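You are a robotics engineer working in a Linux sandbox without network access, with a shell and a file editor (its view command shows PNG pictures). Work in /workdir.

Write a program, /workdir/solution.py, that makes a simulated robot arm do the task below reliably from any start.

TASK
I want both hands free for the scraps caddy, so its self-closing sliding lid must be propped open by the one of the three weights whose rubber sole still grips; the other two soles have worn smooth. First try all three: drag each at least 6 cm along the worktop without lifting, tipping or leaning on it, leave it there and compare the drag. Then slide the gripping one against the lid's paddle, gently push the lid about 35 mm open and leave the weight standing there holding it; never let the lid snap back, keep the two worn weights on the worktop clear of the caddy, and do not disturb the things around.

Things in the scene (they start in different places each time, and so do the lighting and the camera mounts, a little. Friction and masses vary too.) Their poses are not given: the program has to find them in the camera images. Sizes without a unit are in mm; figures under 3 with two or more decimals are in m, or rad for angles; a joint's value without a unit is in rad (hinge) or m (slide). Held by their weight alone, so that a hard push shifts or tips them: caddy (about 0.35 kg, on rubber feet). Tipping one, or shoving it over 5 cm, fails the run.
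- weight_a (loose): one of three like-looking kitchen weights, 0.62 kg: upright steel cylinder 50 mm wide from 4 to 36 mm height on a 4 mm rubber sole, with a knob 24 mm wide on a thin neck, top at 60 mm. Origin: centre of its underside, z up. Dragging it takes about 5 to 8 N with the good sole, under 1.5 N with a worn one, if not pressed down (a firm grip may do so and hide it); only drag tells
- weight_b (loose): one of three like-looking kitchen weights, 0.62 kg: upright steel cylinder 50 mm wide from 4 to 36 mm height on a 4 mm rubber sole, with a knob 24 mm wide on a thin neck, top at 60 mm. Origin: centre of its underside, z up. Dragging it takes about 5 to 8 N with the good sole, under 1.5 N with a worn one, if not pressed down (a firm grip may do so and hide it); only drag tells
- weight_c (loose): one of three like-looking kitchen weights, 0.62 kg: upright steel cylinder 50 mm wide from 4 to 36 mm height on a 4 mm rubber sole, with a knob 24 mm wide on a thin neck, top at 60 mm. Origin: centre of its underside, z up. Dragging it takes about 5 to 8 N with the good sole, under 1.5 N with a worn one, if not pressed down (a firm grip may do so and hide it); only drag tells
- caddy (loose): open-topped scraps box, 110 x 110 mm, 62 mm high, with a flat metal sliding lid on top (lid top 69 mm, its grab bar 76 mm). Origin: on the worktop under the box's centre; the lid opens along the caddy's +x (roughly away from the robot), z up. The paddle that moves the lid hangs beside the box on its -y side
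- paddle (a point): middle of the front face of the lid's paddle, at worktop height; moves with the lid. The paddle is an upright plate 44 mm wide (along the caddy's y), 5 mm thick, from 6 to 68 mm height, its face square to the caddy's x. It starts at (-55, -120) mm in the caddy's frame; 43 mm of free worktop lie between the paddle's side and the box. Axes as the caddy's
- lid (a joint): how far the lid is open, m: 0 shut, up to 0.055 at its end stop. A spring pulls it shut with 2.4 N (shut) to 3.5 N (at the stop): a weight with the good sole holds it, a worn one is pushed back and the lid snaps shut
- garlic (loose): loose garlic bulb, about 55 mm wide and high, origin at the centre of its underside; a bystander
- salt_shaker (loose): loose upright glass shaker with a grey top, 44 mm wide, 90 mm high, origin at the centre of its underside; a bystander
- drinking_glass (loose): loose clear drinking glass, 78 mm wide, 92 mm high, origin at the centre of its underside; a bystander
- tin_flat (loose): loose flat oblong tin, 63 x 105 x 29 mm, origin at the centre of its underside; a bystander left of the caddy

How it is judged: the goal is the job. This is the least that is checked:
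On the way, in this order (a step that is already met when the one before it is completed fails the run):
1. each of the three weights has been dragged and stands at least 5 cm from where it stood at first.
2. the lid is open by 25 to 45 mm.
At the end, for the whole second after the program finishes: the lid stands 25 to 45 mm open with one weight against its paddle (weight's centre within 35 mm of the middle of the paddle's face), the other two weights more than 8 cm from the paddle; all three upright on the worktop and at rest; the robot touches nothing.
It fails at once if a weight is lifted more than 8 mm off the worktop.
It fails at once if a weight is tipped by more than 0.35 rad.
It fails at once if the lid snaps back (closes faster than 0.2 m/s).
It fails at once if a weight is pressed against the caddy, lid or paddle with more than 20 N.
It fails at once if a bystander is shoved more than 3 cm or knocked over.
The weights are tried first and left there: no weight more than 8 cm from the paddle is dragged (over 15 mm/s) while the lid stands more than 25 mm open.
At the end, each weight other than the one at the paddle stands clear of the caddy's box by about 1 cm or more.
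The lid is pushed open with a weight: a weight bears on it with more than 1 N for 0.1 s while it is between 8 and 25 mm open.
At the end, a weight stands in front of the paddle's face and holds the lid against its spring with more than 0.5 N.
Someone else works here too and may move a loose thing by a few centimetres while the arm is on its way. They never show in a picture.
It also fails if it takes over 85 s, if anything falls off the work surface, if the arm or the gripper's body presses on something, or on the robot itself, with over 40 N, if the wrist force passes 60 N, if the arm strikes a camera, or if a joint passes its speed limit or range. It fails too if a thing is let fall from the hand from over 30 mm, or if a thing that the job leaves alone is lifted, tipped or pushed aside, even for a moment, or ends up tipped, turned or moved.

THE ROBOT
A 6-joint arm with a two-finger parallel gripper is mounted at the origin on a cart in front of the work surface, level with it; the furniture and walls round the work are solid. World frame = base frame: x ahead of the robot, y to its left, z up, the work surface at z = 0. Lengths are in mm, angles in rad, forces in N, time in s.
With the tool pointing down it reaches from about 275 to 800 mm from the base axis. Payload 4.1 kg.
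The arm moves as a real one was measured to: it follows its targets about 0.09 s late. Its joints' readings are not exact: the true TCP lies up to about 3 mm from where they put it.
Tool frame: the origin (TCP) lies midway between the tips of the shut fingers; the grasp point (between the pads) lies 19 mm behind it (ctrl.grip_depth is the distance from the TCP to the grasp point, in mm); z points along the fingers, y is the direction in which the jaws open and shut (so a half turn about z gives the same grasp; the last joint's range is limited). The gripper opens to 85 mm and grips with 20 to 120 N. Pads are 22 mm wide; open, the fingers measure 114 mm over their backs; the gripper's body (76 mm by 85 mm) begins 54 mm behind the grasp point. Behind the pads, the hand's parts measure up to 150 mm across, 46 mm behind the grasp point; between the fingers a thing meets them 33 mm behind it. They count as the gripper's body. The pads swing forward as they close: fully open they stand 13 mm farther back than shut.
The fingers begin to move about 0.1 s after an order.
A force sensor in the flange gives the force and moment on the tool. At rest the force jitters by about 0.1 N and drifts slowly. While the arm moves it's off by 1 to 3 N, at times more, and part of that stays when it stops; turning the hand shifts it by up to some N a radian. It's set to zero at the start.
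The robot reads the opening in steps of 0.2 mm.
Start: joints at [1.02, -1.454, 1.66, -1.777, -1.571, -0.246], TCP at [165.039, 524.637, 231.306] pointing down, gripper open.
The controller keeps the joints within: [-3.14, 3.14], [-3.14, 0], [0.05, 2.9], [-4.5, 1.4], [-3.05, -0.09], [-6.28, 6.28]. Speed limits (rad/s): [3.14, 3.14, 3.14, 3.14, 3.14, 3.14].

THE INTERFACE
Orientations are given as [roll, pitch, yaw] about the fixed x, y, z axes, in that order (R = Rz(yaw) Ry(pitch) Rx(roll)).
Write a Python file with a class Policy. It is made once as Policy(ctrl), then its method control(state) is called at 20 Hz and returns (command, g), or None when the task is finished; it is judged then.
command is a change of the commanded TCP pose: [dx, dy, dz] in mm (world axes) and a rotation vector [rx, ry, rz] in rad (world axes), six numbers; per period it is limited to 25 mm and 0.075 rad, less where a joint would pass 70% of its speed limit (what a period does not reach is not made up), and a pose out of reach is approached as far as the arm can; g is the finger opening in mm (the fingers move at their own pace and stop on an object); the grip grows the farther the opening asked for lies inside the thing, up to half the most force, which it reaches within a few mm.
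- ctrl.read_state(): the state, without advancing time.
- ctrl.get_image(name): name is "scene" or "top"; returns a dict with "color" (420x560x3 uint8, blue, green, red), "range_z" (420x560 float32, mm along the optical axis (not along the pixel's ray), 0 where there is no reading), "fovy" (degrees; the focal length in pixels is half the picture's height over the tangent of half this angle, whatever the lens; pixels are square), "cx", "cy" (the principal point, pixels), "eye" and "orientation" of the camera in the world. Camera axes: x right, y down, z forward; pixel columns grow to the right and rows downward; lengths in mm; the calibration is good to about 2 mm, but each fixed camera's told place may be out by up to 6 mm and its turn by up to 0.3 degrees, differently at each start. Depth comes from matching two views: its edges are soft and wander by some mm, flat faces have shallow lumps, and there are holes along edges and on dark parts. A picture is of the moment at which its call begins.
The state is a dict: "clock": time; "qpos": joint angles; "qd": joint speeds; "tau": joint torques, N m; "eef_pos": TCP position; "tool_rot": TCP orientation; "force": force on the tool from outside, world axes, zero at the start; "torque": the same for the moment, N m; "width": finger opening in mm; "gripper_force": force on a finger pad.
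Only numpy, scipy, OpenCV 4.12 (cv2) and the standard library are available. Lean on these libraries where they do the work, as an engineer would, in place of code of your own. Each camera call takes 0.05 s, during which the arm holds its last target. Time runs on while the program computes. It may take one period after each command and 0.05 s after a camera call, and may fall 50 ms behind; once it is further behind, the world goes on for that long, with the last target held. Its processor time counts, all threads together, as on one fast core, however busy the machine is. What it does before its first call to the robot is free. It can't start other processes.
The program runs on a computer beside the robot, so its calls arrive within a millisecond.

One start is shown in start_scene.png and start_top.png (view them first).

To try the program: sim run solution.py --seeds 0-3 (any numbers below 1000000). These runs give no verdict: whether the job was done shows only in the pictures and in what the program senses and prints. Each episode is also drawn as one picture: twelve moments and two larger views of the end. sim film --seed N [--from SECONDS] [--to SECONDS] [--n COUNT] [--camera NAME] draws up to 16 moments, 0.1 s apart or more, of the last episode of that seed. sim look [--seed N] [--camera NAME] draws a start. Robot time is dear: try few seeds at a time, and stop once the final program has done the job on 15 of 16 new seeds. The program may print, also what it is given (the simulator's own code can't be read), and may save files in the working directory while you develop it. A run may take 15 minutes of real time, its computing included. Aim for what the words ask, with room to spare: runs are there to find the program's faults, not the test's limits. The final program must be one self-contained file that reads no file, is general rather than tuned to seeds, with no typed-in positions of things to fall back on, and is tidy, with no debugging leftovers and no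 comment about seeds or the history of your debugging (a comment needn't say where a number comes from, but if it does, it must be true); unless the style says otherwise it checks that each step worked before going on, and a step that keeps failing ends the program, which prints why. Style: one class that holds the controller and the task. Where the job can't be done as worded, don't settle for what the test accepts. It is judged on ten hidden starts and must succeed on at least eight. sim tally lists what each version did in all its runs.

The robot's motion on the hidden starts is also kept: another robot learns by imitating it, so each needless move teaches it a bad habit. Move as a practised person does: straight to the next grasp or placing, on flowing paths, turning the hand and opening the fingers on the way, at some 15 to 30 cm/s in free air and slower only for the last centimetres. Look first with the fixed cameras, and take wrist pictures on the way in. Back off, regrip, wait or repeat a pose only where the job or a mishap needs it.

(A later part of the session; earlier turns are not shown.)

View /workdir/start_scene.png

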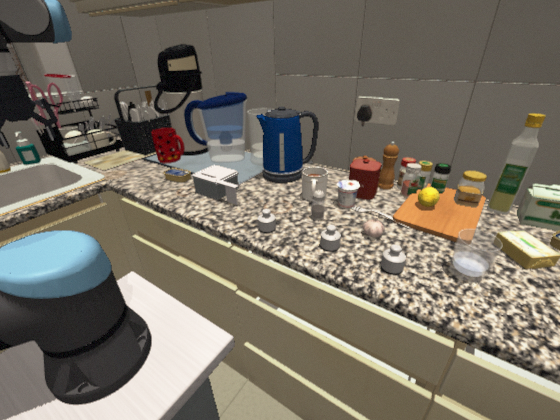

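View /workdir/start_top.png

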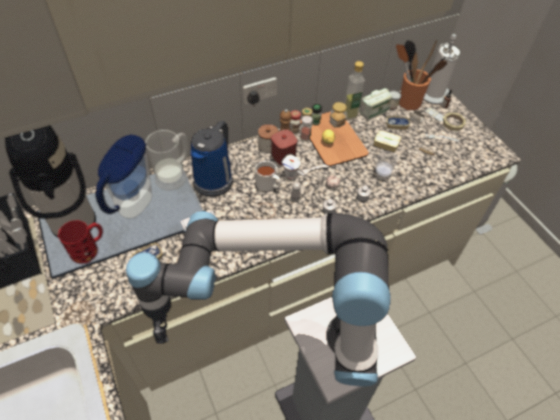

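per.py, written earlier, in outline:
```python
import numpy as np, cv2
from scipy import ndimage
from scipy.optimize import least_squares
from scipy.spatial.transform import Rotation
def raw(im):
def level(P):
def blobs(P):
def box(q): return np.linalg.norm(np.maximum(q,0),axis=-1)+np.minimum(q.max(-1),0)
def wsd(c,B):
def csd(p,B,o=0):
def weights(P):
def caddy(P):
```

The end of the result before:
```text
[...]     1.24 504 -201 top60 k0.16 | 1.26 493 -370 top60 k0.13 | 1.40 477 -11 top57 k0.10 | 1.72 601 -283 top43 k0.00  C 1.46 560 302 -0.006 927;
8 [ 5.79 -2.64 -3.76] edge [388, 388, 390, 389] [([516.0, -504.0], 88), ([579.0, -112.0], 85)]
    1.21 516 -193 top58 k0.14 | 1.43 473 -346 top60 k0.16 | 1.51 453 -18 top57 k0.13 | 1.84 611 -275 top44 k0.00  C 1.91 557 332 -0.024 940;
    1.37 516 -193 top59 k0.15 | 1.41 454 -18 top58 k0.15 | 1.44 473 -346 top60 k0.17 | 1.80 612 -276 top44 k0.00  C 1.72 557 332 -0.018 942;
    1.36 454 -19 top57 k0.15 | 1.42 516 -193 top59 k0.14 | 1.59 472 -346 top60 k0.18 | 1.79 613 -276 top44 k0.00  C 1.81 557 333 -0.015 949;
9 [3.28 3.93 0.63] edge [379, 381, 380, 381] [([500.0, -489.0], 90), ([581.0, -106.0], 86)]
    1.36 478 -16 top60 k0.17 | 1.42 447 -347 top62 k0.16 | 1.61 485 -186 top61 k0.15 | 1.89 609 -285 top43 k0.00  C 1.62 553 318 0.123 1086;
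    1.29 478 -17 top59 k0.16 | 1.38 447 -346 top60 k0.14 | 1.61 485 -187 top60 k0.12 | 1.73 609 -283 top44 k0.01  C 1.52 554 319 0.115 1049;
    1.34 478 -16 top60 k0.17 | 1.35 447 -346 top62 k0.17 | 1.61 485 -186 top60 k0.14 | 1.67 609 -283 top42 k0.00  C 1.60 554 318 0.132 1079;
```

```bash
cd /workdir; sed '/^if __name__/,$d' per.py > exp1.py; cat >> exp1.py <<'E'
import pickle,time
class Policy:
    def __init__(s,c): s.c=c; s.g=s.run(); s.log=[]; s.ims=[]; s.tag=''; s.w=34
    def control(s,st):
        s.st=st; s.log.append(dict(st,tag=s.tag,cmd=getattr(s,'p',np.zeros(4))))
        r=next(s.g,None)
        if r is None: pickle.dump((s.log,s.ims),open('data/e1_%d.pkl'%abs(s.ims[0]['eye'][0]),'wb'))
        return r
    def to(s,q):
        d=q-s.p; s.p=q; return [*d[:3],0,0,d[3]],s.w
    def mv(s,q,T):
        a=s.p.copy(); n=int(T*20)
        for t in np.arange(1,n+1)/n: yield s.to(a+(np.array(q)-a)*(3*t*t-2*t**3))
    def look(s):
        im=s.c.get_image('scene'); im['st']=s.st; s.ims.append(im); P,_=pts(im); return sorted([o[1] for o in weights(P) if o[2]>52],key=lambda c:-c[1])
    def prof(s,L,v):
        n=int(L/v*20)+6; w=np.minimum(1,np.minimum(np.arange(1,n+1),np.arange(n,0,-1))/7); return np.cumsum(w)/w.sum()*L
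    def run(s):
        s.p=np.r_[s.st['eef_pos'],s.st['tool_rot'][2]]; W=s.look(); print(W); h=np.pi/2; B=29.3
        for i in (2,1,0):
            c=W[i]; s.tag='fly'
            if i==1: hh=h+.5
            elif i==2: hh=h-.3
            else: hh=h+.5
            u=np.array([np.cos(hh),np.sin(hh)]); a=c-u*(B+15)
            yield from s.mv([*a,115,hh],3.5 if i==2 else 1)
            yield from s.mv([*a,10,hh],1)
            s.tag='rest'; yield from s.mv(s.p,.4)
            s.tag='push%d'%i
            for l in s.prof(90,70): yield s.to(np.r_[a+u*l,10,hh])
            s.tag='hold'; yield from s.mv(s.p,.4)
            e=a+u*(90+B)
            if i==0:
                s.tag='arc'; l0=0
                for l in s.prof(45*hh+10,45):
                    hh=max(0,hh-(l-l0)/45); u=np.array([np.cos(hh),np.sin(hh)]); e=e+u*(l-l0); l0=l
                    yield s.to(np.r_[e-u*B,10,hh])
                s.tag='hold'; yield from s.mv(s.p,.4)
            s.tag='back'; yield from s.mv(s.p-np.r_[u*8,0,0],.3); yield from s.mv(s.p,.4)
            s.tag='up'; yield from s.mv(s.p+[0,0,105,0],.8); yield from s.mv(s.p,.2)
            print(i,e,s.look())
E
sim run exp1.py --seeds 0-1; cat > pl.py <<'E'
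import pickle,sys,numpy as np,cv2
rows=[]
for f in sys.argv[1:]:
    log=pickle.load(open(f,'rb'))[0]
    t=np.array([l['clock'] for l in log]);F=np.array([l['force'] for l in log]);y=np.array([l['tool_rot'][2] for l in log]);p=np.array([l['eef_pos'] for l in log])
    img=np.full((450,1800,3),255,np.uint8); X=t/t[-1]*1790
    for k in range(-10,14,2): cv2.line(img,(0,250-k*18),(1800,250-k*18),(220,)*3 if k else (0,0,0));cv2.putText(img,str(k),(0,250-k*18),0,.4,(0,0,0))
    v=np.r_[0,np.linalg.norm(np.diff(p,axis=0),axis=1)/np.diff(t)]
    for q,c in((v/25,(200,200,200)),(p[:,2]/10-10,(0,190,255)),(-(F[:,0]*np.cos(y)+F[:,1]*np.sin(y)),(0,0,255)),(-F[:,0]*np.sin(y)+F[:,1]*np.cos(y),(0,160,0)),(F[:,2],(255,0,0))):
        cv2.polylines(img,[np.c_[X,250-q*18].astype(np.int32)],False,c,1,16)
    for i in range(1,len(log)):
        if log[i].get('tag')!=log[i-1].get('tag'): cv2.line(img,(int(X[i]),0),(int(X[i]),450),(200,200,200));cv2.putText(img,log[i]['tag'],(int(X[i]),12+i%3*12),0,.4,(0,0,0))
    for s in range(int(t[-1])+1): cv2.putText(img,str(s),(int(s/t[-1]*1790),445),0,.4,(0,0,0))
    rows.append(img)
cv2.imwrite('pics/f.png',np.vstack(rows))
E
python3 pl.py data/e1_*; ls pics data
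```

View /workdir/pics/f.png

```text
seed 0: ran (25.1 s)
  peaks (forces smoothed over 0.04 s; joint_speed as a share of its limit): {'wrist_N': 4.12, 'joint_speed': 0.43}
  printed:
    [array([480.72096013, -11.74532692]), array([ 502.80818438, -182.65164747]), array([ 487.66383433, -370.79289077])]
    2 [ 509.82784983 -299.14265409] [array([481.25646842, -12.29746708]), array([ 502.44924656, -182.31883142])]
    1 [ 466.85126899 -116.83295532] [array([480.38838226, -12.03414532]), array([ 586.04260505, -101.9918059 ]), array([ 505.84752028, -303.34372777])]
    0 [495.88234185 119.6123469 ] [array([ 463.77285579, -122.43242373]), array([ 505.46345155, -303.3698455 ])]
seed 1: ran (25.1 s)
  peaks (forces smoothed over 0.04 s; joint_speed as a share of its limit): {'wrist_N': 5.55, 'joint_speed': 0.41}
  printed:
    [array([494.07691764,  -9.75942918]), array([ 513.40307072, -194.68453641]), array([ 506.25684811, -347.35980477])]
    2 [ 528.42086361 -275.70956808] [array([494.53470792,  -9.66163882]), array([ 513.17054675, -194.51652378])]
    1 [ 477.44615533 -128.86584427] [array([495.38010932,  -9.88588914]), array([ 478.03128897, -131.31465424]), array([ 530.47018355, -277.81554188])]
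    0 [509.23829936 121.59824464] [array([ 477.81584865, -130.66202886]), array([ 530.65884018, -277.97224293])]
seed 0 drawn, picture: /workdir/pics/film_12_0.png
seed 1 drawn, picture: /workdir/pics/film_12_1.png
2 run
data:
e1_69.pkl
e1_85.pkl
p0.pkl
p1.pkl
p2.pkl
p3.pkl
p4.pkl
p5.pkl
p6.pkl
p7.pkl
p8.pkl
p9.pkl

pics:
a.png
b.png
f.png
film_12_0.png
film_12_1.png
look_1.png
```

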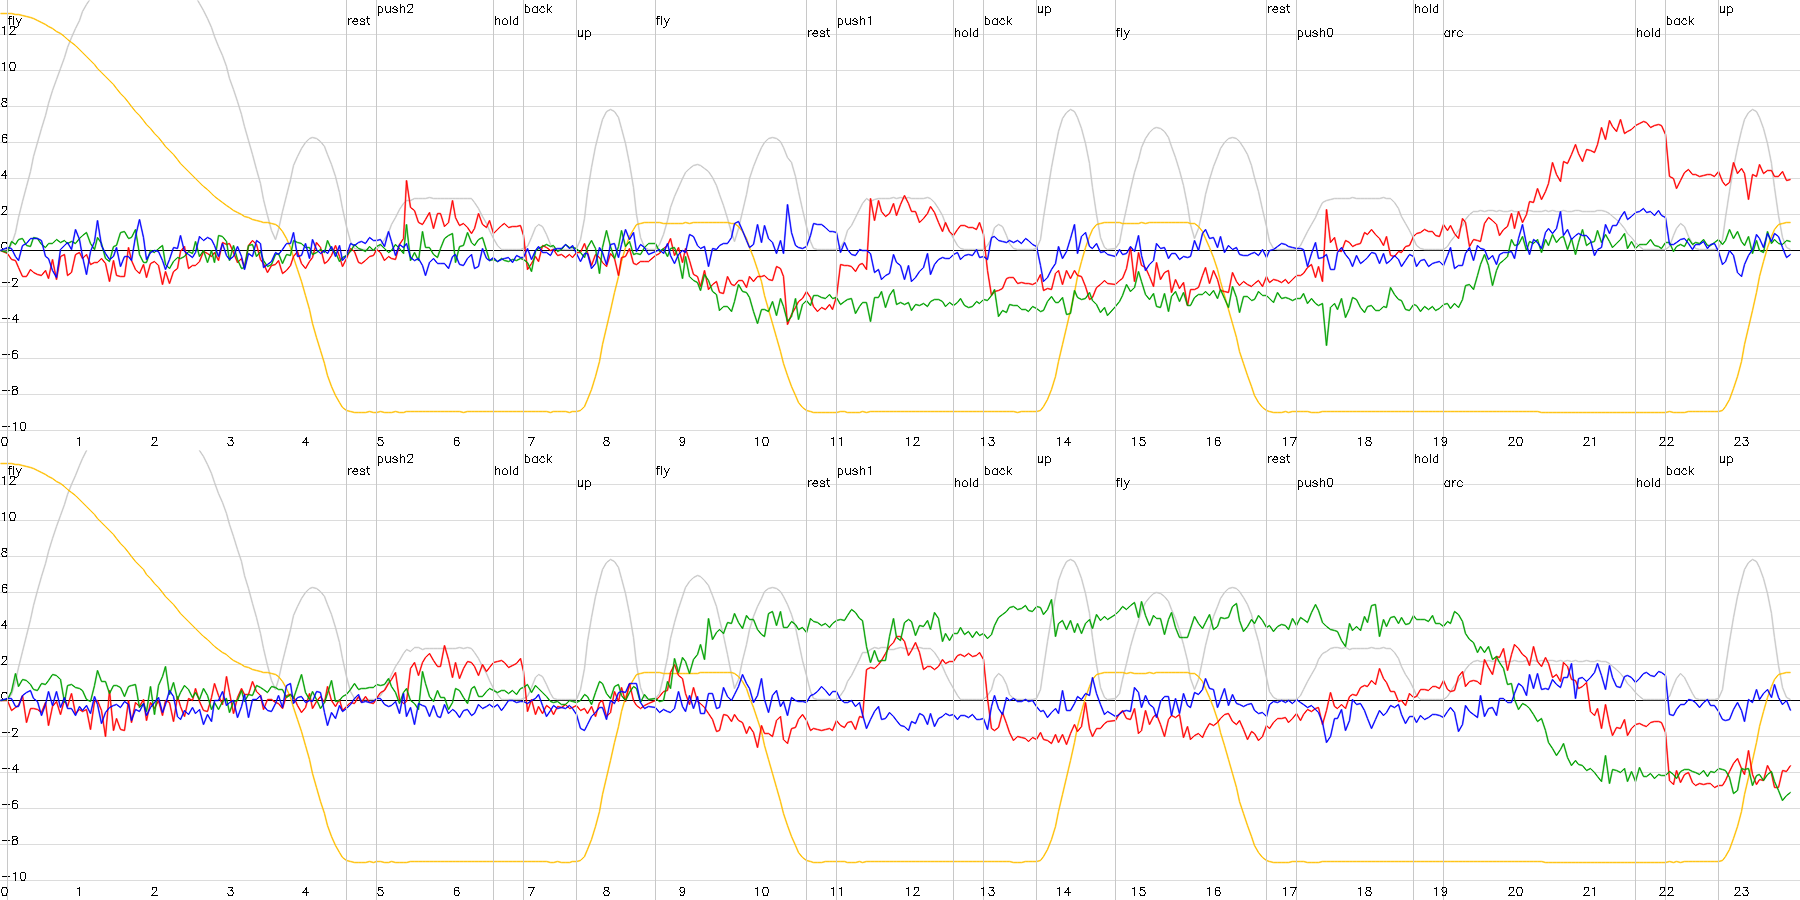

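View /workdir/pics/film_12_0.png

```bash
cd /workdir; sim film --seed 0 --from 10 --to 13.5 --n 8; sim film --seed 0 --camera xx; python3 -c "
import pickle,numpy as np,cv2
np.set_printoptions(precision=2,suppress=True,linewidth=200)
log,ims=pickle.load(open('data/e1_85.pkl','rb'))
for l in log[::2]:
  if 10<l['clock']<13.6 or 4.6<l['clock']<7.5: print('%.2f'%l['clock'],l['tag'],l['eef_pos'],l['force'],l['torque']*10,l['width'],l['gripper_force'])
cv2.imwrite('pics/a.png',cv2.resize(np.vstack([np.hstack([i['color'] for i in ims[k:k+2]]) for k in (0,2)]),None,fx=1.6,fy=1.6))"
```

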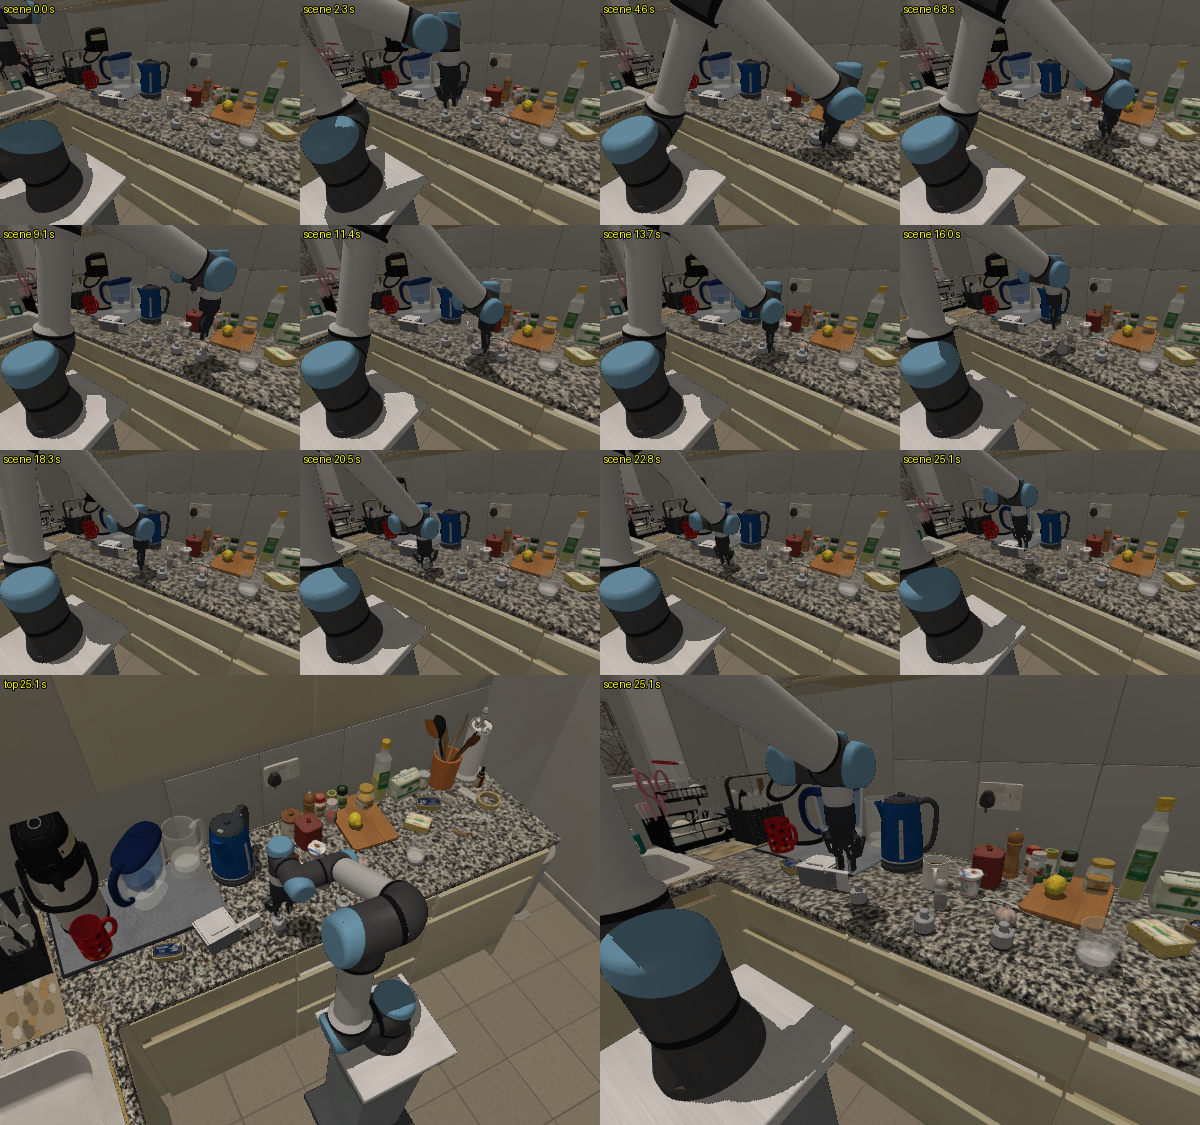

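```text
picture: /workdir/pics/part_0_0.png
4.65 rest [ 474.47 -412.98   10.01] [-0.53  0.32 -0.28] [0.06 0.27 0.13] 34.0 0.0
4.75 rest [ 474.56 -413.07    9.97] [-0.64 -0.02  0.3 ] [ 0.19  0.31 -0.13] 34.0 0.0
4.85 rest [ 474.56 -413.1     9.99] [-0.65 -0.02 -0.11] [-0.06  0.19 -0.04] 34.0 0.0
4.95 rest [ 474.58 -413.08   10.  ] [-0.6   0.36 -0.09] [ 0.02 -0.01  0.06] 34.0 0.0
5.05 push2 [ 474.69 -412.76   10.01] [-0.87 -0.15  0.11] [-0.31  0.3   0.03] 34.0 0.0
5.15 push2 [ 475.23 -410.88    9.98] [-1.4  -0.55 -0.35] [-0.47  0.39  0.09] 34.0 0.0
5.25 push2 [ 476.4  -406.98    9.94] [-0.85 -1.35 -0.09] [-0.48  0.25 -0.04] 34.0 0.0
5.35 push2 [ 478.23 -401.25   10.  ] [-0.35  0.34  0.34] [-0.15  0.07  0.06] 34.0 0.0
5.45 push2 [ 480.32 -394.65   10.08] [-0.5  -1.67 -0.44] [-3.77  0.19 -0.08] 34.0 0.621440950781107
5.55 push2 [ 482.47 -387.74   10.07] [ 0.11 -1.47 -0.21] [-4.56 -0.56 -0.33] 34.0 0.8581418730318546
5.65 push2 [ 484.51 -380.9    10.03] [-1.55 -1.96 -0.34] [-5.29  1.69  0.11] 34.0 1.0467531345784664
5.75 push2 [ 486.65 -374.04   10.06] [-0.57 -2.12 -0.31] [-5.1   1.57 -0.05] 34.0 1.037278901785612
5.85 push2 [ 488.79 -367.16   10.06] [-0.66 -1.73 -1.  ] [-4.83  1.44 -0.05] 34.0 1.0332726314663887
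5.95 push2 [ 490.89 -360.28   10.05] [-0.17 -2.28 -0.76] [-5.28  1.59  0.09] 34.0 1.0296453349292278
6.05 push2 [ 493.03 -353.39   10.04] [-1.22 -1.79 -0.66] [-4.91  1.81  0.11] 34.0 1.026247926056385
6.15 push2 [ 495.16 -346.52   10.04] [-0.64 -1.66 -0.58] [-5.14  1.7   0.02] 34.0 1.0229742340743542
6.25 push2 [ 497.28 -339.66   10.03] [-1.22 -1.8  -0.87] [-4.69  1.36  0.02] 34.0 0.9850760735571384
6.35 push2 [ 499.15 -333.78   10.08] [-0.58 -1.27 -0.23] [-4.32  1.13  0.03] 34.0 0.9732036665081978
6.45 push2 [ 500.36 -329.77   10.06] [-0.93 -1.37 -0.35] [-4.41  1.43  0.08] 34.0 1.001138761639595
6.55 hold [ 500.97 -327.73   10.06] [-1.13 -1.84 -0.4 ] [-4.5   1.41 -0.01] 34.0 0.9986151941120625
6.65 hold [ 501.1  -327.36   10.06] [-1.18 -1.94 -0.58] [-5.24  1.79  0.03] 34.0 1.050434187054634
6.75 hold [ 501.11 -327.34   10.06] [-0.88 -1.62 -0.01] [-5.02  1.64 -0.04] 34.0 1.0267305001616478
6.85 hold [ 501.1  -327.36   10.06] [-0.89 -1.82 -0.16] [-5.11  1.48  0.05] 34.0 1.0132408887147903
6.95 back [ 501.03 -327.41   10.04] [-1.14 -1.29 -0.06] [-3.88  1.48  0.03] 34.0 0.8984636887907982
7.05 back [ 500.74 -328.49   10.02] [-0.4   0.12 -0.01] [ 0.36 -0.05  0.15] 34.0 0.0
7.15 back [ 499.76 -331.68   10.01] [-0.52  0.52  0.31] [-0.04  0.08 -0.1 ] 34.0 0.0
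7.25 back [ 498.95 -334.26   10.  ] [-0.09  0.34 -0.91] [-0.4  -0.11 -0.12] 34.0 0.0
7.35 back [ 498.78 -334.76    9.99] [ 0.35  0.73 -0.33] [ 0.03 -0.17 -0.03] 34.0 0.0
7.45 back [ 498.78 -334.76    9.99] [ 0.37  0.32 -0.41] [-0.04 -0.31 -0.07] 34.0 0.0
10.10 fly [ 524.17 -221.61   82.24] [-3.87 -0.48  1.17] [-0.19  1.35  0.07] 34.0 0.0
10.20 fly [ 524.13 -221.58   67.01] [-5.13 -0.66 -0.67] [-0.4   1.52 -0.03] 34.0 0.0
10.30 fly [ 524.08 -221.54   51.42] [-4.15 -0.99  0.53] [-0.31  1.56 -0.09] 34.0 0.0
10.40 fly [ 524.04 -221.51   36.73] [-4.58 -0.01 -0.08] [-0.03  1.38  0.02] 34.0 0.0
10.50 fly [ 523.99 -221.48   24.2 ] [-4.58 -0.7   0.15] [-0.21  1.55 -0.08] 34.0 0.0
10.60 fly [ 523.92 -221.42   15.09] [-3.96 -0.94 -0.07] [-0.23  1.48  0.  ] 34.0 0.0
10.70 rest [ 523.9  -221.43   10.65] [-3.82 -0.78 -0.11] [-0.42  1.34  0.04] 34.0 0.0
10.80 rest [ 523.99 -221.48    9.96] [-4.58 -0.69  0.32] [-0.48  1.51  0.05] 34.0 0.0
10.90 rest [ 524.03 -221.52    9.98] [-4.44 -0.49  0.74] [-0.39  1.4   0.08] 34.0 0.0
11.00 rest [ 524.04 -221.51   10.02] [-4.28 -0.54  0.26] [-0.38  1.62 -0.08] 34.0 0.0
11.10 push1 [ 524.02 -221.49   10.  ] [-4.44 -1.1   0.48] [-0.44  1.44 -0.02] 34.0 0.0
11.20 push1 [ 523.51 -220.57   10.01] [-4.64 -0.78 -0.15] [-0.67  1.36 -0.09] 34.0 0.0
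11.30 push1 [ 522.06 -217.93    9.99] [-5.   -1.4  -0.01] [-0.62  1.48 -0.12] 34.0 0.0
11.40 push1 [ 519.64 -213.5    10.01] [-4.42 -1.34 -0.13] [-0.53  1.19 -0.1 ] 34.0 0.0
11.50 push1 [ 516.58 -207.71   10.13] [-1.79 -2.91 -1.61] [-5.83 -5.73 -0.89] 34.0 1.7499380931258202
11.60 push1 [ 513.24 -201.45   10.2 ] [-1.57 -2.84 -0.63] [-5.62 -6.89 -0.8 ] 34.0 1.9013281166553497
11.70 push1 [ 509.8  -195.11   10.19] [-0.88 -2.97 -1.09] [-4.85 -7.23 -0.86] 34.0 1.8777331709861755
11.80 push1 [ 506.37 -188.81   10.21] [-1.66 -4.29 -0.69] [-9.6  -4.03 -0.07] 34.0 2.060711346566677
11.90 push1 [ 502.79 -182.65   10.21] [-1.38 -4.76 -1.14] [-9.44 -3.84  0.17] 34.0 2.061549872159958
12.00 push1 [ 499.34 -176.3    10.18] [-2.22 -4.92 -1.49] [-9.4  -3.59  0.09] 34.0 2.04395804554224
12.10 push1 [ 495.9  -169.99   10.19] [-2.5  -4.53 -1.2 ] [-9.36 -3.47  0.26] 34.0 2.028359826654196
12.20 push1 [ 492.42 -163.66   10.18] [-2.35 -4.32 -0.73] [-9.21 -3.38  0.05] 34.0 2.019373755902052
12.30 push1 [ 488.99 -157.35   10.18] [-3.01 -3.74 -1.39] [-9.31 -3.3  -0.04] 34.0 2.0120595395565033
12.40 push1 [ 485.68 -151.31   10.17] [-3.46 -3.82 -1.45] [-8.61 -3.05  0.08] 34.0 1.9624613597989082
12.50 push1 [ 483.18 -146.73   10.16] [-1.76 -3.56 -0.92] [-8.5  -3.27  0.17] 34.0 1.9474717788398266
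12.60 push1 [ 481.7  -143.99   10.2 ] [-1.89 -3.46 -0.87] [-8.39 -3.07  0.2 ] 34.0 1.9465700536966324
12.70 hold [ 481.14 -142.99   10.2 ] [-2.07 -3.95 -1.09] [-8.84 -3.68  0.11] 34.0 2.031380608677864
12.80 hold [ 481.1  -142.91   10.2 ] [-2.03 -3.87 -0.85] [-9.25 -3.99  0.02] 34.0 2.050531581044197
12.90 hold [ 481.1  -142.91   10.18] [-1.91 -3.79 -0.78] [-9.18 -3.94  0.03] 34.0 2.0470185577869415
13.00 hold [ 481.1  -142.92   10.2 ] [-1.89 -4.05 -1.08] [-9.31 -3.85  0.13] 34.0 2.045951709151268
13.10 back [ 481.22 -143.22   10.13] [-2.98 -1.7  -1.65] [-4.11 -1.16 -0.06] 34.0 1.2190567888319492
13.20 back [ 482.33 -145.17   10.01] [-4.46 -0.48  0.24] [-0.06  1.43 -0.05] 34.0 0.0
13.30 back [ 483.99 -148.19   10.04] [-4.5  -1.7  -0.81] [-0.93  1.46  0.02] 34.0 0.0
13.40 back [ 484.69 -149.46   10.02] [-5.36 -0.86 -0.02] [-0.56  1.65 -0.19] 34.0 0.0
13.50 back [ 484.72 -149.56   10.  ] [-5.39 -0.62 -0.07] [-0.09  1.85 -0.07] 34.0 0.0
refused: cameras: scene, top
```

View /workdir/pics/a.png

```bash
cd /workdir; python3 - <<'E'
s=open('pl.py').read()
s=s.replace("    for q,c in(","    M=np.array([l['torque'] for l in log]);G=np.array([l['gripper_force'] for l in log])\n    for q,c in(((M[:,1]*np.cos(y)-M[:,0]*np.sin(y))*5,(0,0,0)),((M[:,0]*np.cos(y)+M[:,1]*np.sin(y))*5,(200,200,0)),(G,(255,0,255)),")
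open('pl.py','w').write(s)
E
python3 pl.py data/e1_*
```

View /workdir/pics/f.png

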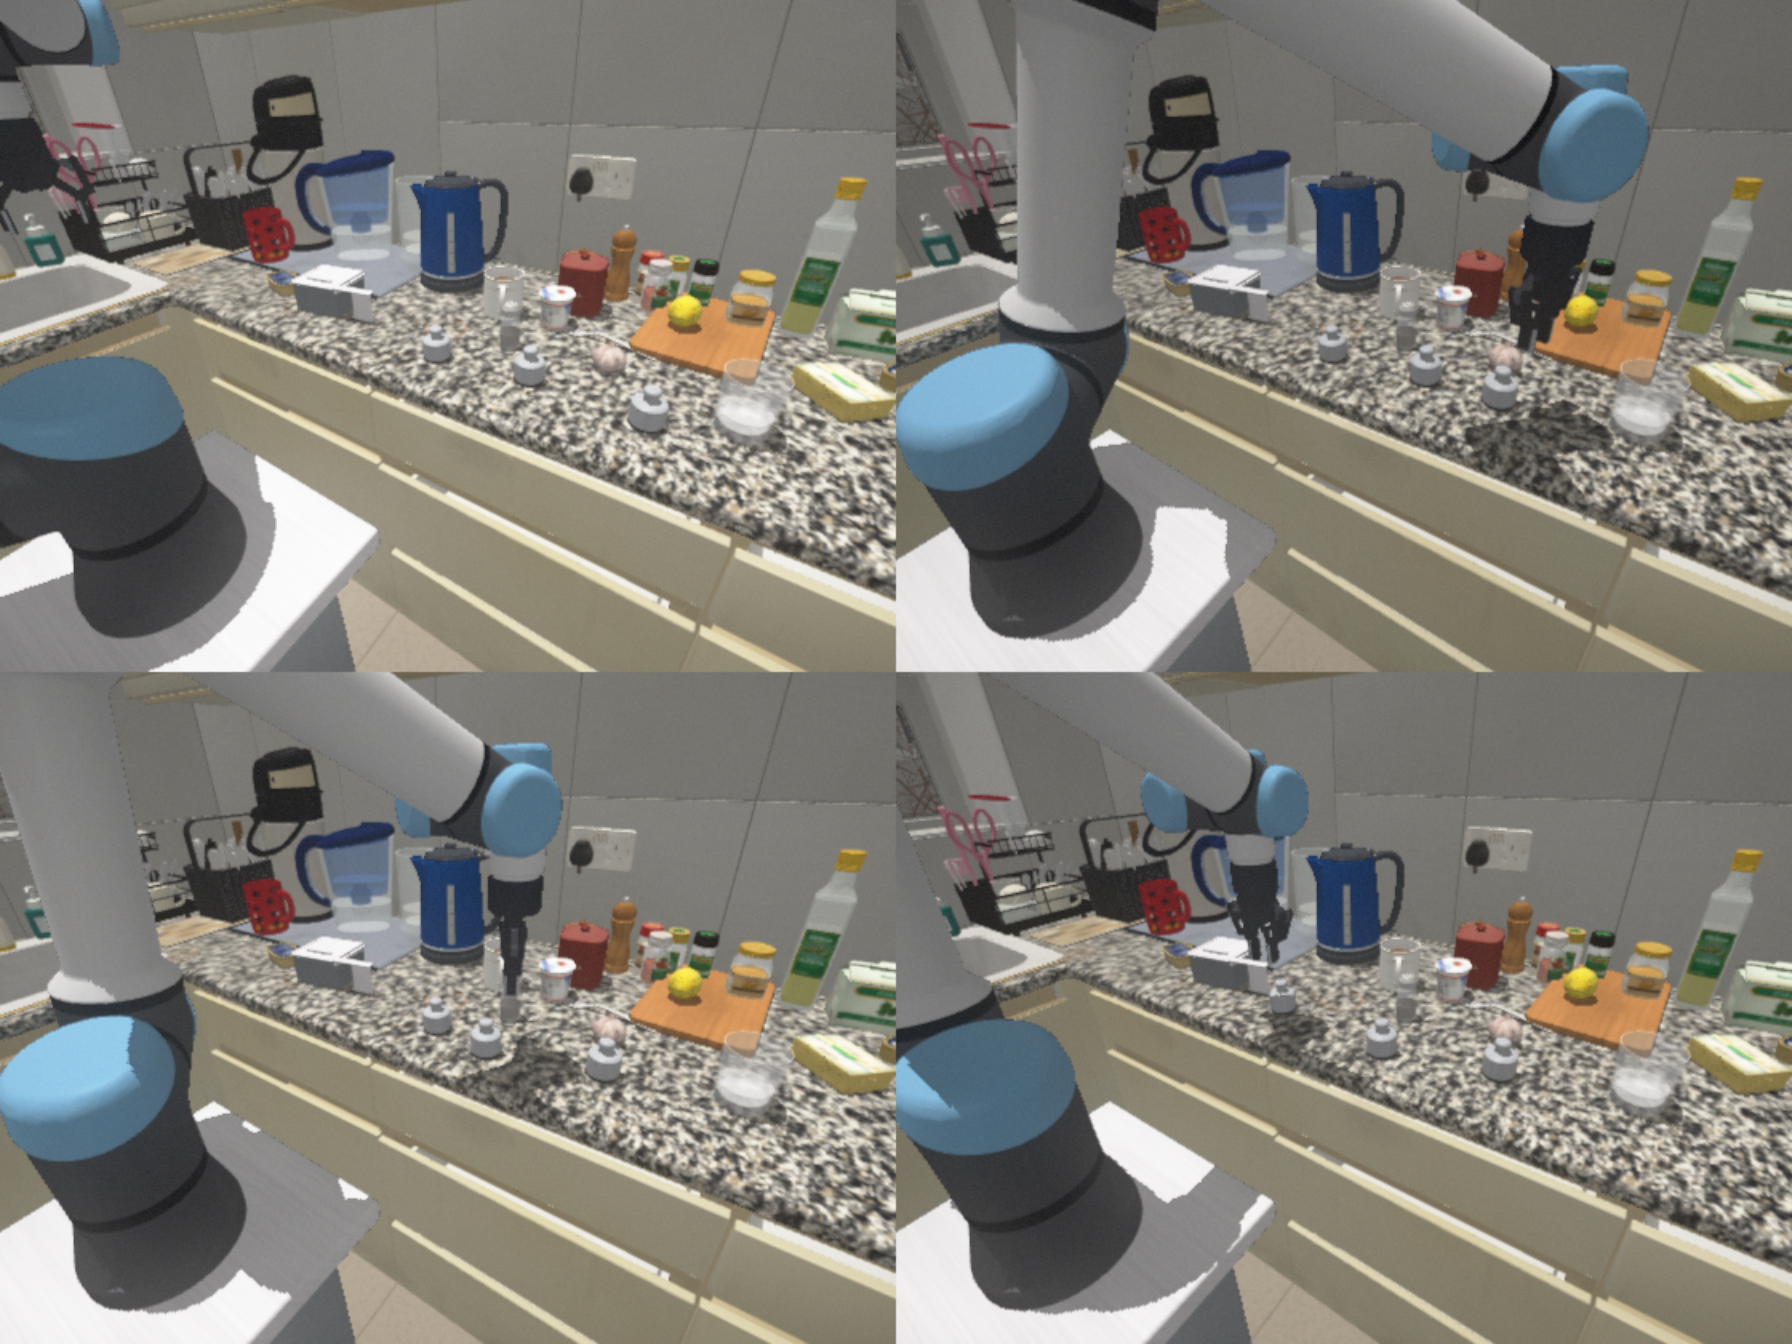

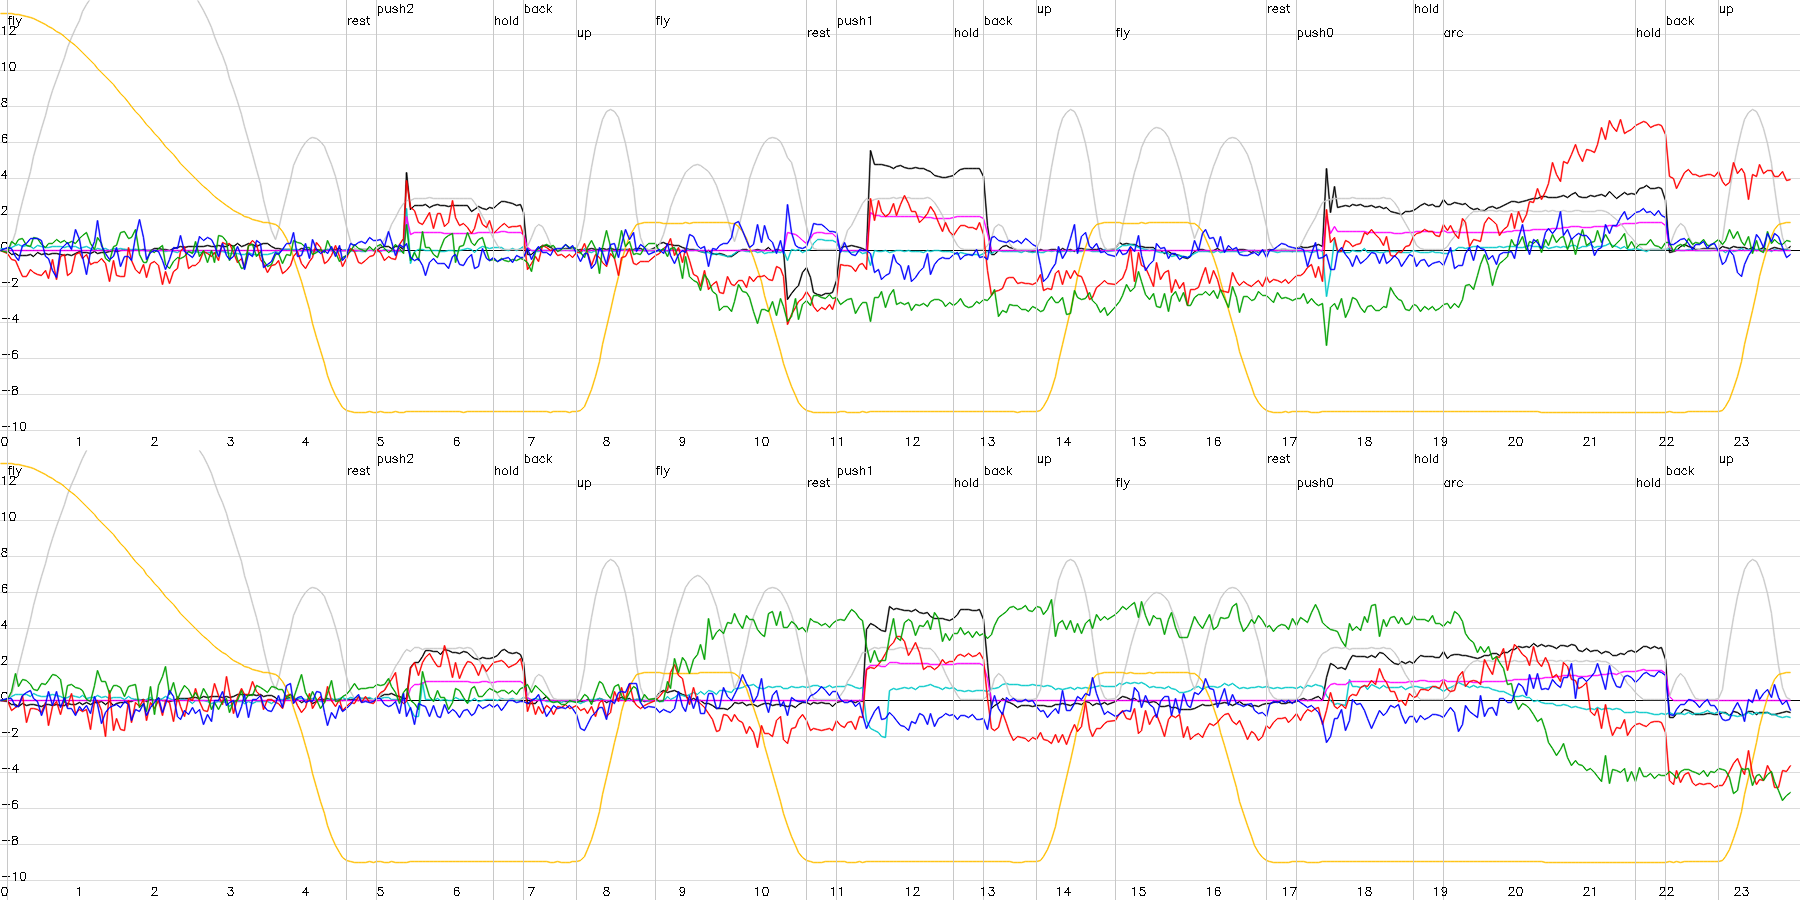

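```bash
cd /workdir; cat > hand.py <<'E'
from per import *
import pickle,glob
img=np.full((900,1500,3),255,np.uint8)
for k in range(-70,80,10):
    for o in(375,1125): cv2.line(img,(o+k*5,0),(o+k*5,900),(220,)*3);cv2.putText(img,str(k),(o+k*5,895),0,.4,(0,0,0))
for k in range(0,170,10): cv2.line(img,(0,850-k*5),(1500,850-k*5),(220,)*3);cv2.putText(img,str(k),(0,850-k*5),0,.4,(0,0,0))
for f,off in (('data/e1_85.pkl',[4,4.5,0]),('data/e1_69.pkl',[-1.5,2,0])):
    log,ims=pickle.load(open(f,'rb'))
    for im,col in zip(ims[1:],((255,0,0),(0,150,0),(0,0,255))):
        P,_=pts(im); q=(P+off-im['st']['eef_pos'])@Rotation.from_euler('z',im['st']['tool_rot'][2]).as_matrix()
        for p in q[(abs(q[:,0])<60)&(abs(q[:,1])<75)&(q[:,2]>-8)&(q[:,2]<165)]:
            cv2.circle(img,(int(375+p[1]*5),int(850-p[2]*5)),2,col,-1);cv2.circle(img,(int(1125+p[0]*5),int(850-p[2]*5)),2,col,-1)
    for t in('push2','push1','push0'):
        i=[k for k,l in enumerate(log) if l['tag']==t]; L=log[i[0]+2:i[-1]+(25 if t!='push0' else 0)];y=L[0]['tool_rot'][2]
        F=np.array([-l['force']@[np.cos(y),np.sin(y),0] for l in L]);M=np.array([l['torque']@[-np.sin(y),np.cos(y),0] for l in L]);print(t,1/np.polyfit(M,F,1)[0])
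cv2.imwrite('pics/a.png',img)
E
python3 hand.py
```

View /workdir/pics/a.png

```text
push2 0.23169319688385087
push1 0.24002021068834772
push0 0.32332578606155404
push2 0.2539681779993469
push1 0.2608839931842058
push0 0.26912279949611834
```

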